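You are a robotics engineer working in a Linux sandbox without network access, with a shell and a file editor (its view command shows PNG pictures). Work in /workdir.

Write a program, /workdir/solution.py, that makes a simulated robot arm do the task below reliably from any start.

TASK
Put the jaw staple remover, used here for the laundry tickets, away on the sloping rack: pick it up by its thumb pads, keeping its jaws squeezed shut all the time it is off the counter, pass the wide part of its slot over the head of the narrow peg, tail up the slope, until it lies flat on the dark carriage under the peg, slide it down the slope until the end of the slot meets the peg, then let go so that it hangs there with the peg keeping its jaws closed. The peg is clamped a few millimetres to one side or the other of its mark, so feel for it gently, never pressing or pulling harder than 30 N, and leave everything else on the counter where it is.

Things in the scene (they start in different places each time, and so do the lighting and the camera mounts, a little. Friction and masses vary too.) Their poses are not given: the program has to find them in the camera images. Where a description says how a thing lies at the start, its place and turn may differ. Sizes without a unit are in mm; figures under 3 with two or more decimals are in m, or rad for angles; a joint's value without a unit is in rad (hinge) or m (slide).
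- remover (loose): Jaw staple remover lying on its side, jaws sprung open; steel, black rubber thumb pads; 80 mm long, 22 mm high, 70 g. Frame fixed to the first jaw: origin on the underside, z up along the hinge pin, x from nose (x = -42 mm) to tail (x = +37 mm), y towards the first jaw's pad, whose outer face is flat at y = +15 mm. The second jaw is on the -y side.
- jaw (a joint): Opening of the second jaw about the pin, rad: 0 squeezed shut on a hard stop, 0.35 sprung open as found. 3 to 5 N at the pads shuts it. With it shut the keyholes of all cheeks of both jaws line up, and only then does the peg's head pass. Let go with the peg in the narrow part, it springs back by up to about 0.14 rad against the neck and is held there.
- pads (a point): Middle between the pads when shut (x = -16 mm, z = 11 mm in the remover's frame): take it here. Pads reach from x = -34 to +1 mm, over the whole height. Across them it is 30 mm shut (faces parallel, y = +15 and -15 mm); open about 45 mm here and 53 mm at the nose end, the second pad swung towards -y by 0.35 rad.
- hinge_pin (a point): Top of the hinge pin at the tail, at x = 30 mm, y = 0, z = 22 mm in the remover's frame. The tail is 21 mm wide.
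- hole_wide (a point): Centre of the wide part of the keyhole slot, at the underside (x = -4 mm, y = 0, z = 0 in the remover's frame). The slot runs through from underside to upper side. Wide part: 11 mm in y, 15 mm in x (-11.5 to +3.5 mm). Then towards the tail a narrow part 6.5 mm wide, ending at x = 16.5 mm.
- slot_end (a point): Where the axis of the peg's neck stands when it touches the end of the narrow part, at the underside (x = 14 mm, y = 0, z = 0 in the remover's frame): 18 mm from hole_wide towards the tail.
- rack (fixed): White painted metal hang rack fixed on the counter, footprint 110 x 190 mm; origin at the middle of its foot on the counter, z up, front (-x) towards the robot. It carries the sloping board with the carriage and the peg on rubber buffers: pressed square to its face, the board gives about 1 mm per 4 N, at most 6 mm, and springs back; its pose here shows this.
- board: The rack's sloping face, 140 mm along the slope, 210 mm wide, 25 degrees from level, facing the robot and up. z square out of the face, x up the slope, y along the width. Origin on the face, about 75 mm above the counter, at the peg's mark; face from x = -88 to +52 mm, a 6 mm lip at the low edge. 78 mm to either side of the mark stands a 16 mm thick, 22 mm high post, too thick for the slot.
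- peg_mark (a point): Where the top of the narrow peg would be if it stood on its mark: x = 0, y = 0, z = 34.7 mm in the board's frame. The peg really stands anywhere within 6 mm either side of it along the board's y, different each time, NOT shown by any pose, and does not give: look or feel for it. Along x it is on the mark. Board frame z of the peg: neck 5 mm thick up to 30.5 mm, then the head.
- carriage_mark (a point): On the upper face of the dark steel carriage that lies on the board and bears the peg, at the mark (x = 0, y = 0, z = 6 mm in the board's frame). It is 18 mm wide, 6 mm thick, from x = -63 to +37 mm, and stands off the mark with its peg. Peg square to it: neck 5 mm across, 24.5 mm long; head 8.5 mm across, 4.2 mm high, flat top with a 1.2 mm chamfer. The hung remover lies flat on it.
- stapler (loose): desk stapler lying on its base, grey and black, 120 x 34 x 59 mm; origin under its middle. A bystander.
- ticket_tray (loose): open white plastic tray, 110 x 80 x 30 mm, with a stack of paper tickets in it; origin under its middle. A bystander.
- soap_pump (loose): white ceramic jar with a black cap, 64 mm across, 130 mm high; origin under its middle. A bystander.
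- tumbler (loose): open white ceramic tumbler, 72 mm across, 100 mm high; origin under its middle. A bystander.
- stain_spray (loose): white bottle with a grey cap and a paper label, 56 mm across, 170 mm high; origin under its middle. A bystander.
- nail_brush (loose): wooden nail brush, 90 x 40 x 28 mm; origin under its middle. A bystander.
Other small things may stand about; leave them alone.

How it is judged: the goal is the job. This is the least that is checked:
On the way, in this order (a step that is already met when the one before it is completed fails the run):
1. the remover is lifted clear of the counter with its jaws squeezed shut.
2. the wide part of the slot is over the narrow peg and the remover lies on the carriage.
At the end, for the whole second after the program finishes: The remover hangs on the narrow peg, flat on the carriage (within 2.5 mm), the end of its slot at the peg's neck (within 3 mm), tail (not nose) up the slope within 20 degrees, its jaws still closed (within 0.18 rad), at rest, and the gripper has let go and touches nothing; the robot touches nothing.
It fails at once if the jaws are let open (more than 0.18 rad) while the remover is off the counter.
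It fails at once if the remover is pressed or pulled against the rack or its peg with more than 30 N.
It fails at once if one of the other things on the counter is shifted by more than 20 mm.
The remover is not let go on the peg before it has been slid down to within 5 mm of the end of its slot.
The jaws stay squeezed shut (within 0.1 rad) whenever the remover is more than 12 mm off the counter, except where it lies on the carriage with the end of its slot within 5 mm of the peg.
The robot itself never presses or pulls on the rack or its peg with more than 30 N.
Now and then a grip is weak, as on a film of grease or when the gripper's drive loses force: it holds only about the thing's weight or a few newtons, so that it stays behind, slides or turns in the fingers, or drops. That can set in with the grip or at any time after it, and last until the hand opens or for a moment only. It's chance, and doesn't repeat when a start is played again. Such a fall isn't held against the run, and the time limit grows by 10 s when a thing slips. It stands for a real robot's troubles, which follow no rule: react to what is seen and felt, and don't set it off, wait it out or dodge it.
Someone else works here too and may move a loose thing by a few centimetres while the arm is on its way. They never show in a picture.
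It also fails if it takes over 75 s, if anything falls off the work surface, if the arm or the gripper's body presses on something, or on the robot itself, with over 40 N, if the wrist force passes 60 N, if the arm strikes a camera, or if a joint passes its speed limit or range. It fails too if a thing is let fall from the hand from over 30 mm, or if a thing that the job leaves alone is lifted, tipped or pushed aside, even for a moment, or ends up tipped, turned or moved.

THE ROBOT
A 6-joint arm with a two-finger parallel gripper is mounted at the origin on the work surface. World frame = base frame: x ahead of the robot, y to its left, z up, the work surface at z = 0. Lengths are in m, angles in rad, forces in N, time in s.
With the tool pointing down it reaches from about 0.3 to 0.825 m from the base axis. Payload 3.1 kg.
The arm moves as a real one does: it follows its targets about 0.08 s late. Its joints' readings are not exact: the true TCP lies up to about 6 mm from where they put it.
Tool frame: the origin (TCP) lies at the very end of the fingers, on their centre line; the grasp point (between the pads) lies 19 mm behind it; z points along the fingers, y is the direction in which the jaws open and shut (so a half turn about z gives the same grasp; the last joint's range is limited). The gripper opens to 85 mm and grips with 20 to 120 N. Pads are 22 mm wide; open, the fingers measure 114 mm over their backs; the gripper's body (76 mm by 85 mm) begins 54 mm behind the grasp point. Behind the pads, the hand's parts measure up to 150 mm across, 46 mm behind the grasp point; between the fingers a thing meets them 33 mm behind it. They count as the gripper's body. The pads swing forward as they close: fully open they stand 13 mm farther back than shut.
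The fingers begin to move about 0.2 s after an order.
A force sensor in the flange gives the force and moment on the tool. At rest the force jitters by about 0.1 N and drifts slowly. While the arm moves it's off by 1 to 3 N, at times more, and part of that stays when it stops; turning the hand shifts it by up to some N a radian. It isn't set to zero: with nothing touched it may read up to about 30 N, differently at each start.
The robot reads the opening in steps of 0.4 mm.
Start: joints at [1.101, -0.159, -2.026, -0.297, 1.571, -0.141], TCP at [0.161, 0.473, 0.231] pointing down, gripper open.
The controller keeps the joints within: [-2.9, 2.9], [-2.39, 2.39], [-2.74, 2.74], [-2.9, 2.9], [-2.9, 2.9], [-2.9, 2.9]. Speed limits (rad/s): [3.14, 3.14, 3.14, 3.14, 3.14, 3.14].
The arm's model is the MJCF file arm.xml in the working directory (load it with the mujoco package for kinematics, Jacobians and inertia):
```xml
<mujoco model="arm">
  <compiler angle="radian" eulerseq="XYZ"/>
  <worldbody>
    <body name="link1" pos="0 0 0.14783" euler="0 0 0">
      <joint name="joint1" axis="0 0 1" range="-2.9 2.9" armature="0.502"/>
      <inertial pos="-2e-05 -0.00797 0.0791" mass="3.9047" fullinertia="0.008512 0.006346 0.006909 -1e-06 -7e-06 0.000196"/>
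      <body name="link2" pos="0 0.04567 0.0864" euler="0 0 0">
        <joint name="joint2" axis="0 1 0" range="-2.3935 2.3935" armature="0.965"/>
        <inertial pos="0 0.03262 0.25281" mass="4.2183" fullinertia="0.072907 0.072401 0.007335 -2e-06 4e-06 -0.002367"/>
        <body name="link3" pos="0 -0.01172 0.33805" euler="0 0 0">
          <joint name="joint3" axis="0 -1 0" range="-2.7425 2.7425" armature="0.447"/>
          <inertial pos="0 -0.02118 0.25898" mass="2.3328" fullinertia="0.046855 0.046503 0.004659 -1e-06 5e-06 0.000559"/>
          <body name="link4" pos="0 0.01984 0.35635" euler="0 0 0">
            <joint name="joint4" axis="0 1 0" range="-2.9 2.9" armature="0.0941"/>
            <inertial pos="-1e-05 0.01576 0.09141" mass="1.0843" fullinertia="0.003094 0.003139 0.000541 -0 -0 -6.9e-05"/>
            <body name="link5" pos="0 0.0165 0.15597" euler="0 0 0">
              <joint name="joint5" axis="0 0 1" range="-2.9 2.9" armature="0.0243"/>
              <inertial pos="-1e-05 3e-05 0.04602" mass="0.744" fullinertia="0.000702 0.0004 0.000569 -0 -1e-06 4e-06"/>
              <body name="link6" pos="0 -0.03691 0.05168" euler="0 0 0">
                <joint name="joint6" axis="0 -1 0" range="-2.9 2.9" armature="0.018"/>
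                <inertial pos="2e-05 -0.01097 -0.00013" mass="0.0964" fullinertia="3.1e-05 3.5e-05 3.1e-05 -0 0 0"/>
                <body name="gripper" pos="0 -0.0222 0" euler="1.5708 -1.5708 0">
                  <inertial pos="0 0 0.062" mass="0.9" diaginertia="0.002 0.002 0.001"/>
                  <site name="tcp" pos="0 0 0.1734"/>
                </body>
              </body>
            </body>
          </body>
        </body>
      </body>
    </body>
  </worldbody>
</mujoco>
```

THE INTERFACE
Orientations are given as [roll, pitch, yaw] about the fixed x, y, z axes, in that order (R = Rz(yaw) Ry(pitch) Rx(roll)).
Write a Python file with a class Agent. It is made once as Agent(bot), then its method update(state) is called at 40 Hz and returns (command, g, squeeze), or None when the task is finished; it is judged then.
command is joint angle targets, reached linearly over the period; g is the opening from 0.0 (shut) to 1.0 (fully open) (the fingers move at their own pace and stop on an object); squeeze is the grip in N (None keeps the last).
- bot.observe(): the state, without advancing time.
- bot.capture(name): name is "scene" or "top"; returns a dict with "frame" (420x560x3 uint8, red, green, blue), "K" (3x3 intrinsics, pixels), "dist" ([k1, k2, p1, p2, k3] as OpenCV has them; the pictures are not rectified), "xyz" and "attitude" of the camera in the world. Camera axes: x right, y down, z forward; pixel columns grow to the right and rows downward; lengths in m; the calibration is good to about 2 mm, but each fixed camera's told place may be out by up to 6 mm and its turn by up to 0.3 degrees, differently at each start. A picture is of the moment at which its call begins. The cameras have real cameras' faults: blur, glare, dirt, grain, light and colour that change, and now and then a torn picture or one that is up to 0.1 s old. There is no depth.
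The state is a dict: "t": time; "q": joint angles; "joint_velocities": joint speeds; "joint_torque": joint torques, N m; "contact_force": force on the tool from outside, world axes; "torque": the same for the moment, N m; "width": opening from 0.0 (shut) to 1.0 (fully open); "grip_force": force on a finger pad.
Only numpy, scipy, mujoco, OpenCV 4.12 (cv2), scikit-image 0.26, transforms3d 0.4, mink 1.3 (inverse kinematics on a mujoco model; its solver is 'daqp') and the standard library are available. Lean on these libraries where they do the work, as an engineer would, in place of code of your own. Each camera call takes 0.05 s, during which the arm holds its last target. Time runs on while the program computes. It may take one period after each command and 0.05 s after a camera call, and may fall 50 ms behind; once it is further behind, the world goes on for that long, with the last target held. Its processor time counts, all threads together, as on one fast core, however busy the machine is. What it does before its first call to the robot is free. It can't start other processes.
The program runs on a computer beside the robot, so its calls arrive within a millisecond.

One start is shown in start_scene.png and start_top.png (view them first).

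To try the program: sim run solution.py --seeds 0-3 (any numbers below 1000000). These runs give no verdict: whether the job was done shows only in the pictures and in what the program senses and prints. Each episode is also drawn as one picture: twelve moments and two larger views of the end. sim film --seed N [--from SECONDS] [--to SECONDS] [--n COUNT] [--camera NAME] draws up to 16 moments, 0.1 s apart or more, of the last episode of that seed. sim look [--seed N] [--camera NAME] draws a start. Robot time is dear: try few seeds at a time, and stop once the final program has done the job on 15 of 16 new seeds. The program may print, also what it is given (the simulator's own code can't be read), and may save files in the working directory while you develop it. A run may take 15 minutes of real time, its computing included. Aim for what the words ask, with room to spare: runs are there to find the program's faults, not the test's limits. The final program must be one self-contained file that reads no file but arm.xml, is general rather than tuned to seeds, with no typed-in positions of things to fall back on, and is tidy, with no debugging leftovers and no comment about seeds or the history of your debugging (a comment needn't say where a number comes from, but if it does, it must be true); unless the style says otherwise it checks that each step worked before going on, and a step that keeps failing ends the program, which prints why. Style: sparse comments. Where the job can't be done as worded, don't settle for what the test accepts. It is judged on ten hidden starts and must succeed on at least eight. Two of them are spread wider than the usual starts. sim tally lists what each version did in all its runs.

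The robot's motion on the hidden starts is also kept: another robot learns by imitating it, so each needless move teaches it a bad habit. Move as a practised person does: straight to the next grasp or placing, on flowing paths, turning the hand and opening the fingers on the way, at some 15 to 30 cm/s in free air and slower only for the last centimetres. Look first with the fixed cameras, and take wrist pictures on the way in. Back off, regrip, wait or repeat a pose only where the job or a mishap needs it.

View /workdir/start_scene.png

View /workdir/start_top.png

```bash
cd /workdir; ls -la; cat arm.xml; sim --help; sim run --help; sim film --help; sim look --help; nproc; python -V
```

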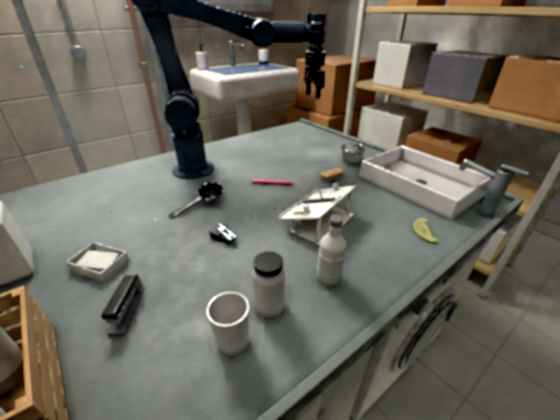

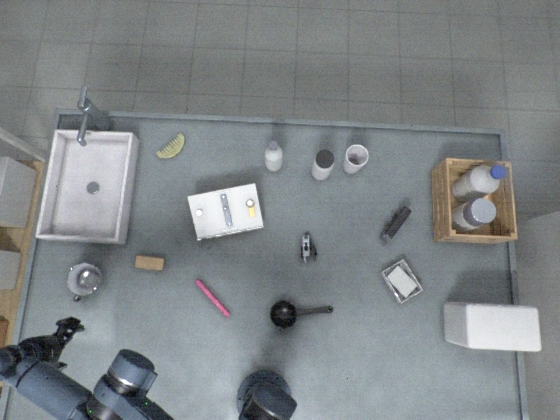

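```text
total 688
drwxr-xr-x  3 agent agent   4096 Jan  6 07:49 .
drwxr-xr-x 23 root  root    4096 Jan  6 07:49 ..
-rw-r--r--  1 agent agent   2083 Jan  1  1970 arm.xml
drwxr-xr-x  2 agent agent   4096 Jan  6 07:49 pics
-rw-r--r--  1 agent agent 314299 Jan  1  1970 start_scene.png
-rw-r--r--  1 agent agent 368962 Jan  1  1970 start_top.png
<mujoco model="arm">
  <compiler angle="radian" eulerseq="XYZ"/>
  <worldbody>
    <body name="link1" pos="0 0 0.14783" euler="0 0 0">
      <joint name="joint1" axis="0 0 1" range="-2.9 2.9" armature="0.502"/>
      <inertial pos="-2e-05 -0.00797 0.0791" mass="3.9047" fullinertia="0.008512 0.006346 0.006909 -1e-06 -7e-06 0.000196"/>
      <body name="link2" pos="0 0.04567 0.0864" euler="0 0 0">
        <joint name="joint2" axis="0 1 0" range="-2.3935 2.3935" armature="0.965"/>
        <inertial pos="0 0.03262 0.25281" mass="4.2183" fullinertia="0.072907 0.072401 0.007335 -2e-06 4e-06 -0.002367"/>
        <body name="link3" pos="0 -0.01172 0.33805" euler="0 0 0">
          <joint name="joint3" axis="0 -1 0" range="-2.7425 2.7425" armature="0.447"/>
          <inertial pos="0 -0.02118 0.25898" mass="2.3328" fullinertia="0.046855 0.046503 0.004659 -1e-06 5e-06 0.000559"/>
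          <body name="link4" pos="0 0.01984 0.35635" euler="0 0 0">
            <joint name="joint4" axis="0 1 0" range="-2.9 2.9" armature="0.0941"/>
            <inertial pos="-1e-05 0.01576 0.09141" mass="1.0843" fullinertia="0.003094 0.003139 0.000541 -0 -0 -6.9e-05"/>
            <body name="link5" pos="0 0.0165 0.15597" euler="0 0 0">
              <joint name="joint5" axis="0 0 1" range="-2.9 2.9" armature="0.0243"/>
              <inertial pos="-1e-05 3e-05 0.04602" mass="0.744" fullinertia="0.000702 0.0004 0.000569 -0 -1e-06 4e-06"/>
              <body name="link6" pos="0 -0.03691 0.05168" euler="0 0 0">
                <joint name="joint6" axis="0 -1 0" range="-2.9 2.9" armature="0.018"/>
                <inertial pos="2e-05 -0.01097 -0.00013" mass="0.0964" fullinertia="3.1e-05 3.5e-05 3.1e-05 -0 0 0"/>
                <body name="gripper" pos="0 -0.0222 0" euler="1.5708 -1.5708 0">
                  <inertial pos="0 0 0.062" mass="0.9" diaginertia="0.002 0.002 0.001"/>
                  <site name="tcp" pos="0 0 0.1734"/>
                </body>
              </body>
            </body>
          </body>
        </body>
      </body>
    </body>
  </worldbody>
</mujoco>usage: sim [-h] {run,look,film,tally} ...

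positional arguments:
  {run,look,film,tally}

options:
  -h, --help            show this help message and exit
usage: sim run [-h] [--seeds SEEDS] [--film] program

positional arguments:
  program

options:
  -h, --help     show this help message and exit
  --seeds SEEDS
  --film
usage: sim film [-h] [--seed SEED] [--from START] [--to STOP] [--n N]
                [--camera CAMERA]

options:
  -h, --help       show this help message and exit
  --seed SEED
  --from START
  --to STOP
  --n N
  --camera CAMERA
usage: sim look [-h] [--seed SEED] [--camera CAMERA]

options:
  -h, --help       show this help message and exit
  --seed SEED
  --camera CAMERA
4
Python 3.13.15
```

```bash
cd /workdir; ls pics; for s in 0 1 2; do sim look --seed $s; done; ls pics; python -c "
import cv2,numpy as np
a=cv2.imread('start_top.png');b=cv2.imread('start_scene.png')
A=cv2.resize(a[165:285,175:335],None,fx=6,fy=6,interpolation=cv2.INTER_CUBIC)
B=cv2.resize(b[160:280,200:360],None,fx=6,fy=6,interpolation=cv2.INTER_CUBIC)
cv2.imwrite('z.png',np.vstack([A,B]))"
```

View /workdir/z.png

```text
picture: /workdir/pics/look_1.png
picture: /workdir/pics/look_2.png
picture: /workdir/pics/look_3.png
look_1.png
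look_2.png
look_3.png
```

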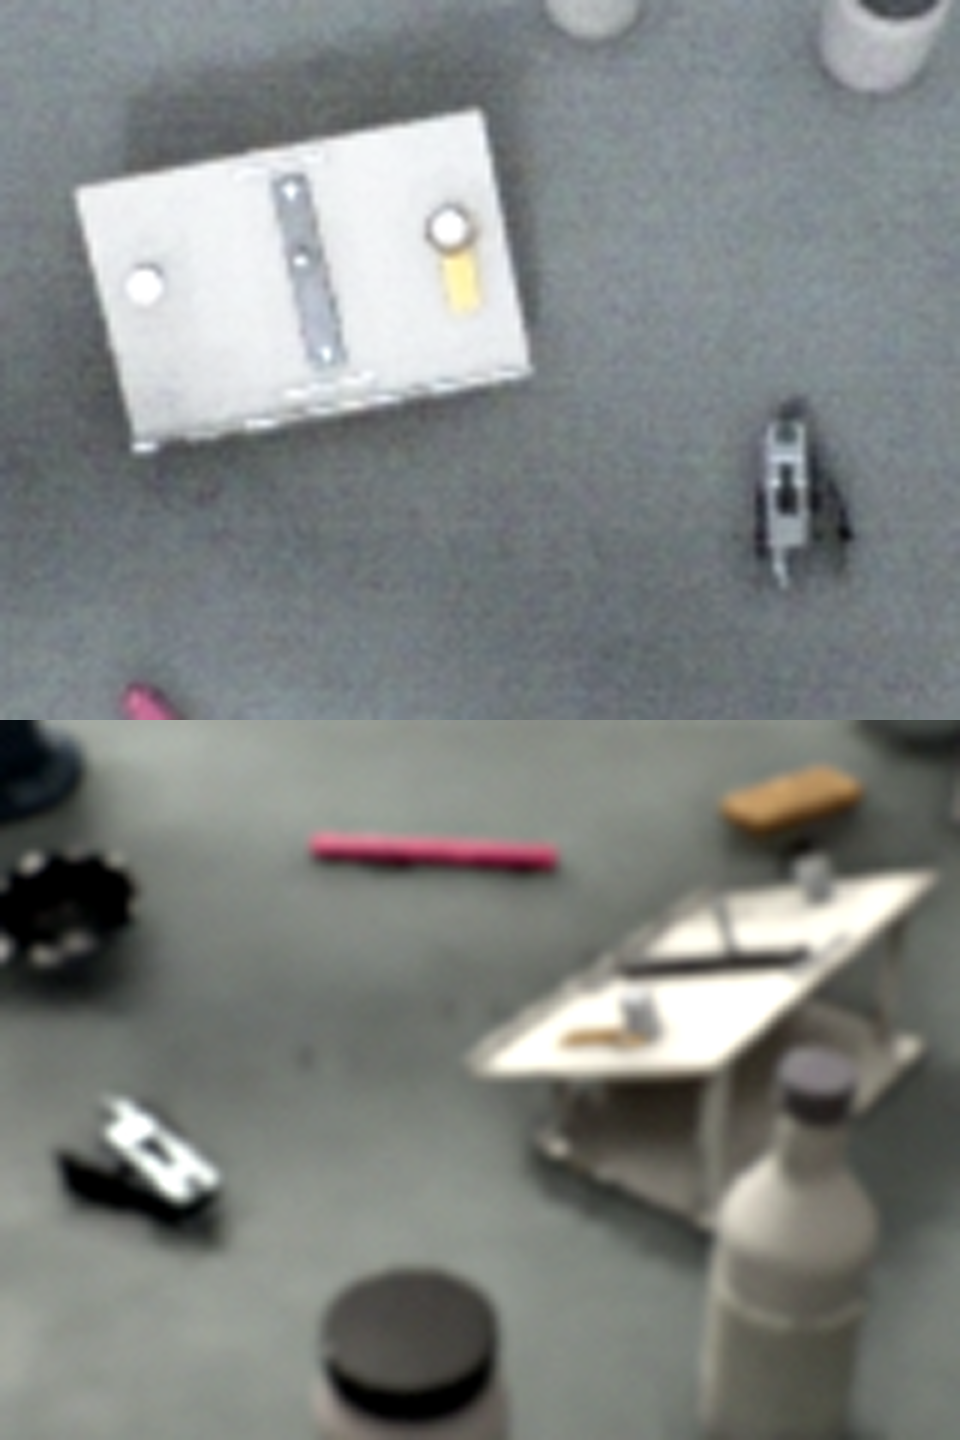

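View /workdir/pics/look_1.png

View /workdir/pics/look_2.png

View /workdir/pics/look_3.png

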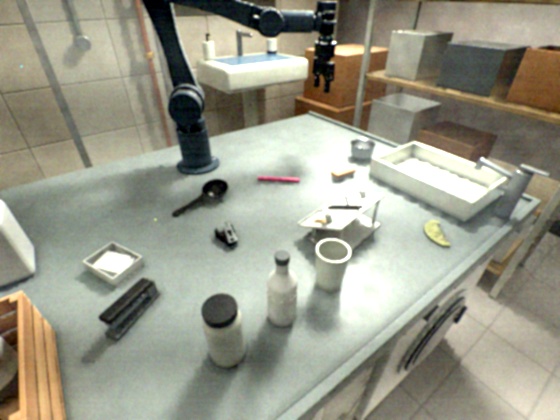

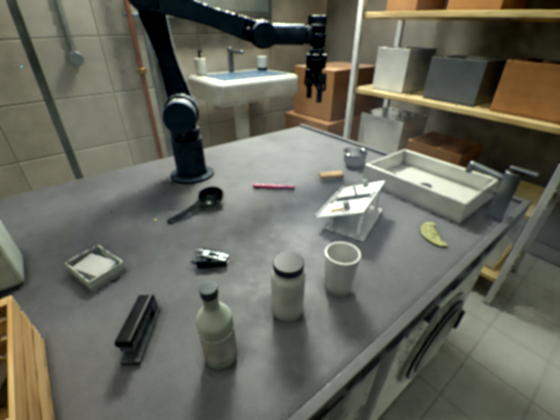

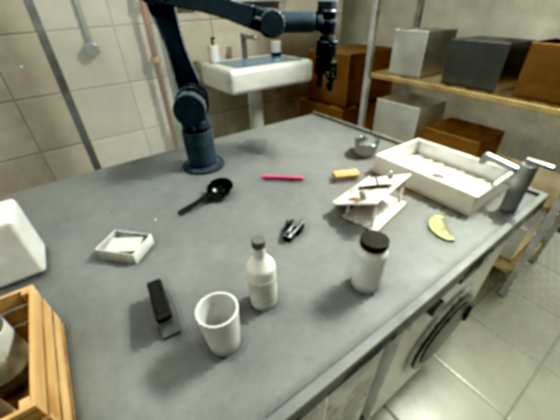

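```bash
cd /workdir; mkdir -p data; cat > cap.py <<'E'
import numpy as np,pickle,os,time
class Agent:
    def __init__(s,bot):
        s.bot=bot
    def update(s,st):
        d={'top':[],'scene':[],'st':st}
        for i in range(4):
            for n in('top','scene'): d[n].append(s.bot.capture(n))
        k=len(os.listdir('data'))
        pickle.dump(d,open(f'data/{time.time_ns()}.pkl','wb'))
        print(st); 
        for n in ('top','scene'): print({k:v for k,v in d[n][0].items() if k!='frame'})
        return None
E
time sim run cap.py --seeds 0-1; ls data pics
```

```text
seed 0: ran (1.7 s)
  peaks (forces smoothed over 0.04 s; joint_speed as a share of its limit): {'wrist_N': 1.28, 'joint_speed': 0.01}
  printed:
    {'t': 0.0, 'q': array([ 1.10139603, -0.15333455, -2.03272228, -0.28949844,  1.57342375,
           -0.14104832]), 'joint_velocities': array([ 1.70003192e-03,  2.41310778e-02, -2.50643969e-02,  1.45842987e-02,
            9.12217437e-04, -5.61973031e-05]), 'joint_torque': array([ 5.83326967e-03, -1.39660839e+01,  1.82346011e+01, -4.44900144e+00,
           -2.73008414e-04,  2.88723457e-03]), 'contact_force': array([  3.64131063,   6.48462641, -10.82896216]), 'torque': array([ 0.16490944, -0.21271629, -0.07119938]), 'grip_force': 0.0, 'width': 1.0019672131147541}
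    {'K': array([[378.28875,   0.     , 278.3625 ],
           [  0.     , 377.825  , 211.3725 ],
           [  0.     ,   0.     ,   1.     ]]), 'dist': array([-5.351e-02,  6.217e-02,  3.000e-05,  8.800e-04, -2.040e-02]), 'xyz': array([ 0.29816832, -0.01229651,  1.20148185]), 'attitude': array([-2.9119157e+00,  2.3276054e-03, -1.5947518e+00])}
    {'K': array([[291.75,   0.  , 282.  ],
           [  0.  , 291.75, 217.  ],
           [  0.  ,   0.  ,   1.  ]]), 'dist': array([-0.0317,  0.    ,  0.    ,  0.    ,  0.    ]), 'xyz': array([ 1.01670954, -0.35387818,  0.51443116]), 'attitude': array([-2.20477484, -0.00315475,  0.93054812])}
seed 1: ran (1.7 s)
  peaks (forces smoothed over 0.04 s; joint_speed as a share of its limit): {'wrist_N': 1.28, 'joint_speed': 0.01}
  printed:
    {'t': 0.0, 'q': array([ 1.10141834, -0.1533141 , -2.0327534 , -0.28952065,  1.57343005,
           -0.1409893 ]), 'joint_velocities': array([ 0.00119348,  0.02448816, -0.02495636,  0.01485868,  0.00232179,
            0.00058295]), 'joint_torque': array([ 7.38142160e-03, -1.39754455e+01,  1.82381345e+01, -4.44794122e+00,
            7.61602925e-03,  6.67978338e-03]), 'contact_force': array([ 0.82367048, -6.54843903, -2.80228167]), 'torque': array([-0.06572641,  0.02734342, -0.07193827]), 'grip_force': 0.0, 'width': 1.0019672131147541}
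    {'K': array([[378.28875,   0.     , 278.3625 ],
           [  0.     , 377.825  , 211.3725 ],
           [  0.     ,   0.     ,   1.     ]]), 'dist': array([-5.351e-02,  6.217e-02,  3.000e-05,  8.800e-04, -2.040e-02]), 'xyz': array([ 0.2806623 , -0.00172396,  1.22254125]), 'attitude': array([-2.90445175,  0.01001369, -1.60912658])}
    {'K': array([[291.75,   0.  , 282.  ],
           [  0.  , 291.75, 217.  ],
           [  0.  ,   0.  ,   1.  ]]), 'dist': array([-0.0317,  0.    ,  0.    ,  0.    ,  0.    ]), 'xyz': array([ 1.01950296, -0.37529194,  0.47605659]), 'attitude': array([-2.15042315, -0.00841995,  0.89646605])}
2 run
data:
1799221904829305836.pkl
1799221905669667903.pkl

pics:
look_1.png
look_2.png
look_3.png

real	0m16.307s
user	0m0.047s
sys	0m0.009s
```

```bash
cd /workdir; sim run cap.py --seeds 2-23 | grep -c ran; python -c "
import cv2,numpy as np,pickle,glob
fs=sorted(glob.glob('data/*.pkl'))
for i,f in enumerate(fs):
    import os; os.rename(f,f'data/s{i:03d}.pkl')
D=[pickle.load(open(f,'rb')) for f in sorted(glob.glob('data/*.pkl'))]
T=[d['top'][0]['frame'][100:360,110:450,::-1] for d in D]
cv2.imwrite('z.png',np.vstack([np.hstack(T[i*4:i*4+4]) for i in range(6)]))
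"; sim tally
```

View /workdir/z.png

```text
22
version 1, cap.py: 24 runs, on seeds 0-23; peak wrist force 1 N, highest fall 0 mm, largest shift of a thing to be left alone 0 mm
The program as it stands hasn't run.
```

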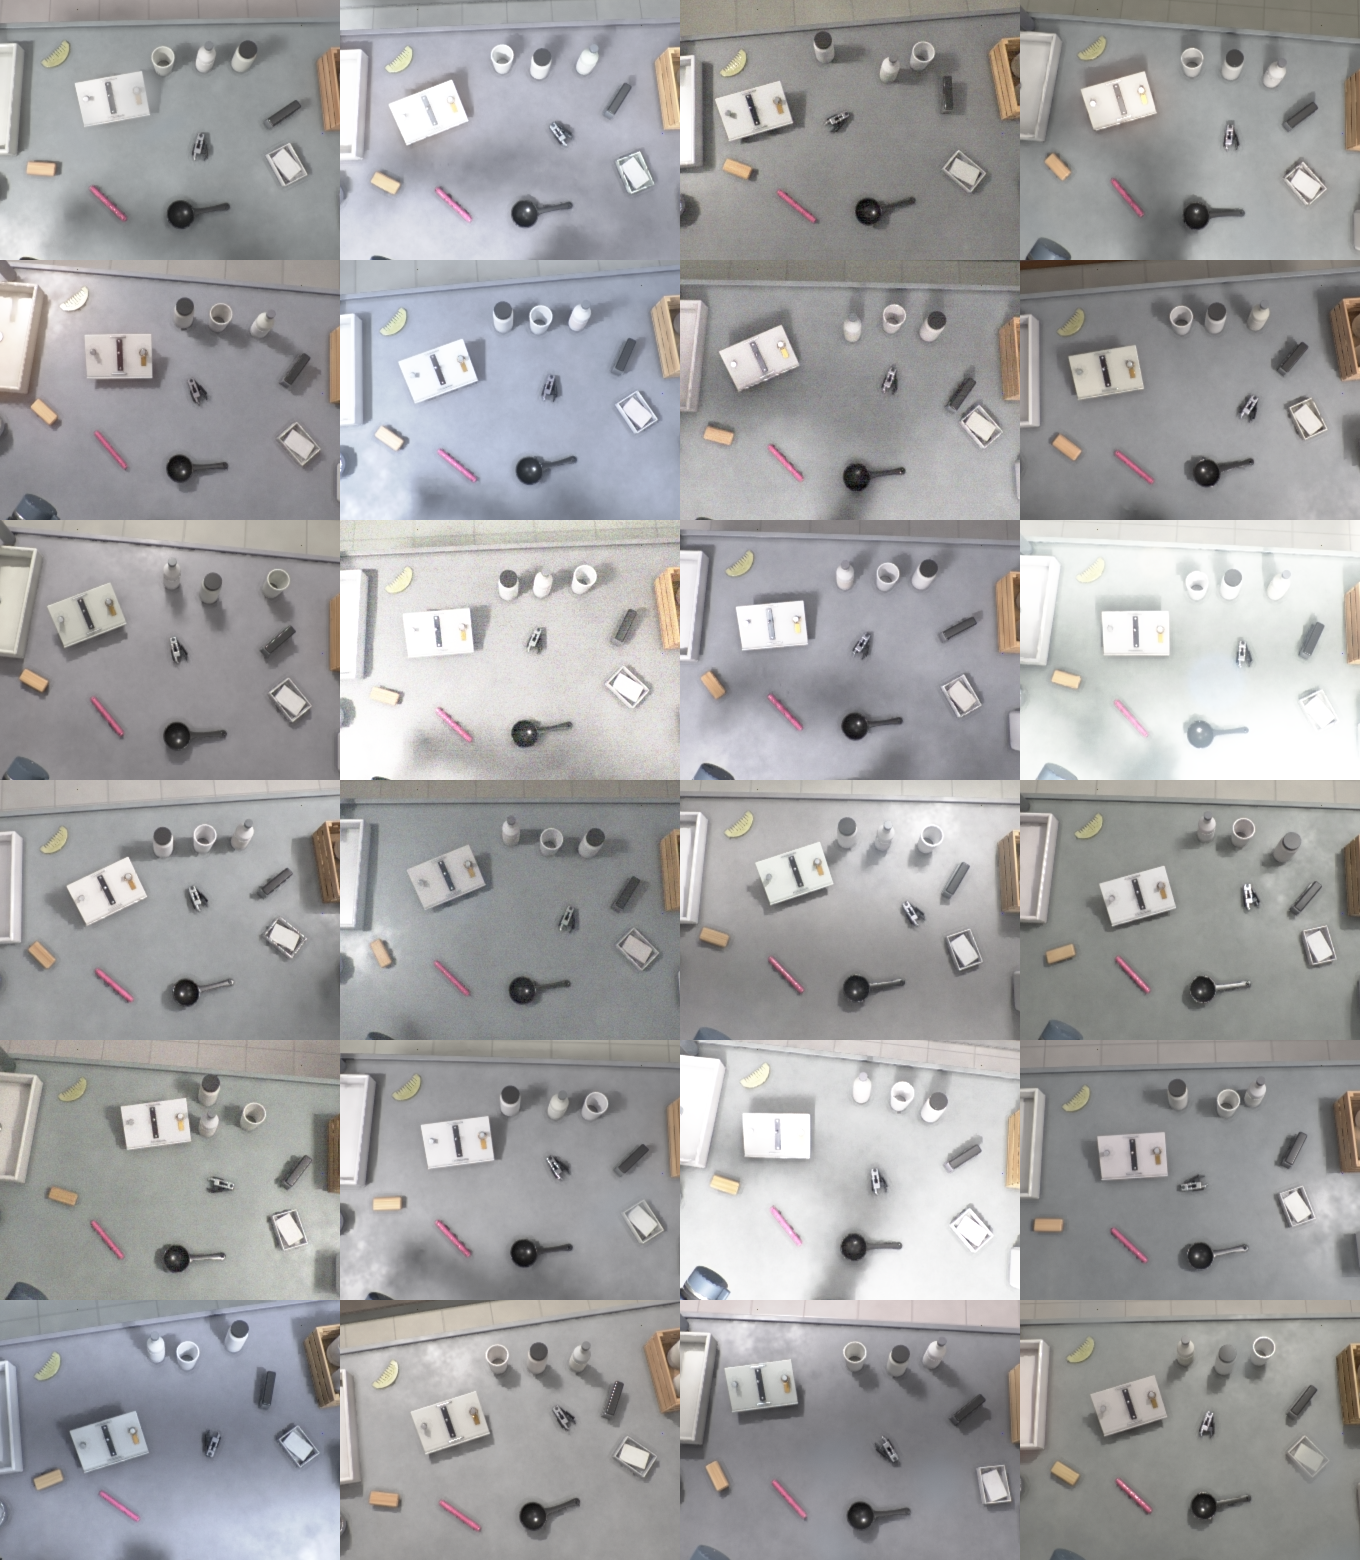

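```bash
cd /workdir; cat > util.py <<'E'
import cv2,numpy as np,pickle,glob
from scipy.spatial.transform import Rotation as Rot
def load(): return [pickle.load(open(f,'rb')) for f in sorted(glob.glob('data/s*.pkl'))]
def proj(c,P):
    R=Rot.from_euler('xyz',c['attitude']).as_matrix()
    p=(P-c['xyz'])@R; x=p[...,0]/p[...,2];y=p[...,1]/p[...,2]
    k1,k2,p1,p2,k3=c['dist'];r=x*x+y*y;f=1+r*(k1+r*(k2+r*k3))
    K=c['K']
    return np.stack([K[0,0]*(x*f+2*p1*x*y+p2*(r+2*x*x))+K[0,2],K[1,1]*(y*f+p1*(r+2*y*y)+2*p2*x*y)+K[1,2]],-1)
def back(c,uv,z):
    R=Rot.from_euler('xyz',c['attitude']).as_matrix()
    n=cv2.undistortPoints(np.array([[uv]],float),c['K'],c['dist'])[0,0]
    d=R@[*n,1];return c['xyz']+d*(z-c['xyz'][2])/d[2]
def avg(cs): return np.mean([c['frame'] for c in cs],0).astype(np.float32)
def samp(c,img,P):
    u=proj(c,P).astype(np.float32); return cv2.remap(img,u[...,0],u[...,1],cv2.INTER_CUBIC)
def tile(T,n):
    T=list(T)+[T[0]*0]*(-len(T)%n)
    return np.clip(np.vstack([np.hstack(T[i:i+n]) for i in range(0,len(T),n)]),0,255).astype(np.uint8)
E
cat > v1.py <<'E'
from util import *
D=load()
pp=[(201,146),(561,133),(838,120),(1230,135),(197,390),(550,387),(890,379),(1249,407),(177,650),(536,639),(862,645),(1243,653),(198,898),(568,918),(912,913),(1250,896),(220,1185),(557,1167),(878,1181),(1192,1185),(212,1445),(563,1418),(888,1451),(1207,1424)]
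T=[];S=[];PP=[]
for i,d in enumerate(D):
    u=(pp[i][0]%340+110,pp[i][1]%260+100);c=d['top'][0]
    P=back(c,u,.015);PP.append(P);print(i,P.round(3))
    T.append(cv2.resize(avg(d['top'])[u[1]-22:u[1]+22,u[0]-22:u[0]+22,::-1],None,fx=6,fy=6,interpolation=cv2.INTER_CUBIC))
    u=proj(d['scene'][0],P).astype(int)
    S.append(cv2.resize(avg(d['scene'])[u[1]-22:u[1]+22,u[0]-22:u[0]+22,::-1],None,fx=6,fy=6,interpolation=cv2.INTER_CUBIC))
np.save('rem0.npy',PP)
cv2.imwrite('z.png',tile(T,6));cv2.imwrite('z2.png',tile(S,6))
E
python v1.py
```

View /workdir/z.png

View /workdir/z2.png

```text
0 [ 0.461 -0.116  0.015]
1 [ 0.494 -0.168  0.015]
2 [0.554 0.021 0.015]
3 [ 0.507 -0.137  0.015]
4 [ 0.501 -0.087  0.015]
5 [ 0.501 -0.142  0.015]
6 [ 0.557 -0.153  0.015]
7 [ 0.44  -0.206  0.015]
8 [ 0.514 -0.024  0.015]
9 [ 0.555 -0.098  0.015]
10 [ 0.507 -0.065  0.015]
11 [ 0.507 -0.175  0.015]
12 [ 0.543 -0.107  0.015]
13 [ 0.48  -0.195  0.015]
14 [ 0.486 -0.218  0.015]
15 [ 0.551 -0.192  0.015]
16 [ 0.487 -0.173  0.015]
17 [ 0.513 -0.142  0.015]
18 [ 0.465 -0.098  0.015]
19 [ 0.474 -0.022  0.015]
20 [ 0.431 -0.15   0.015]
21 [ 0.539 -0.192  0.015]
22 [ 0.448 -0.127  0.015]
23 [ 0.509 -0.071  0.015]
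```

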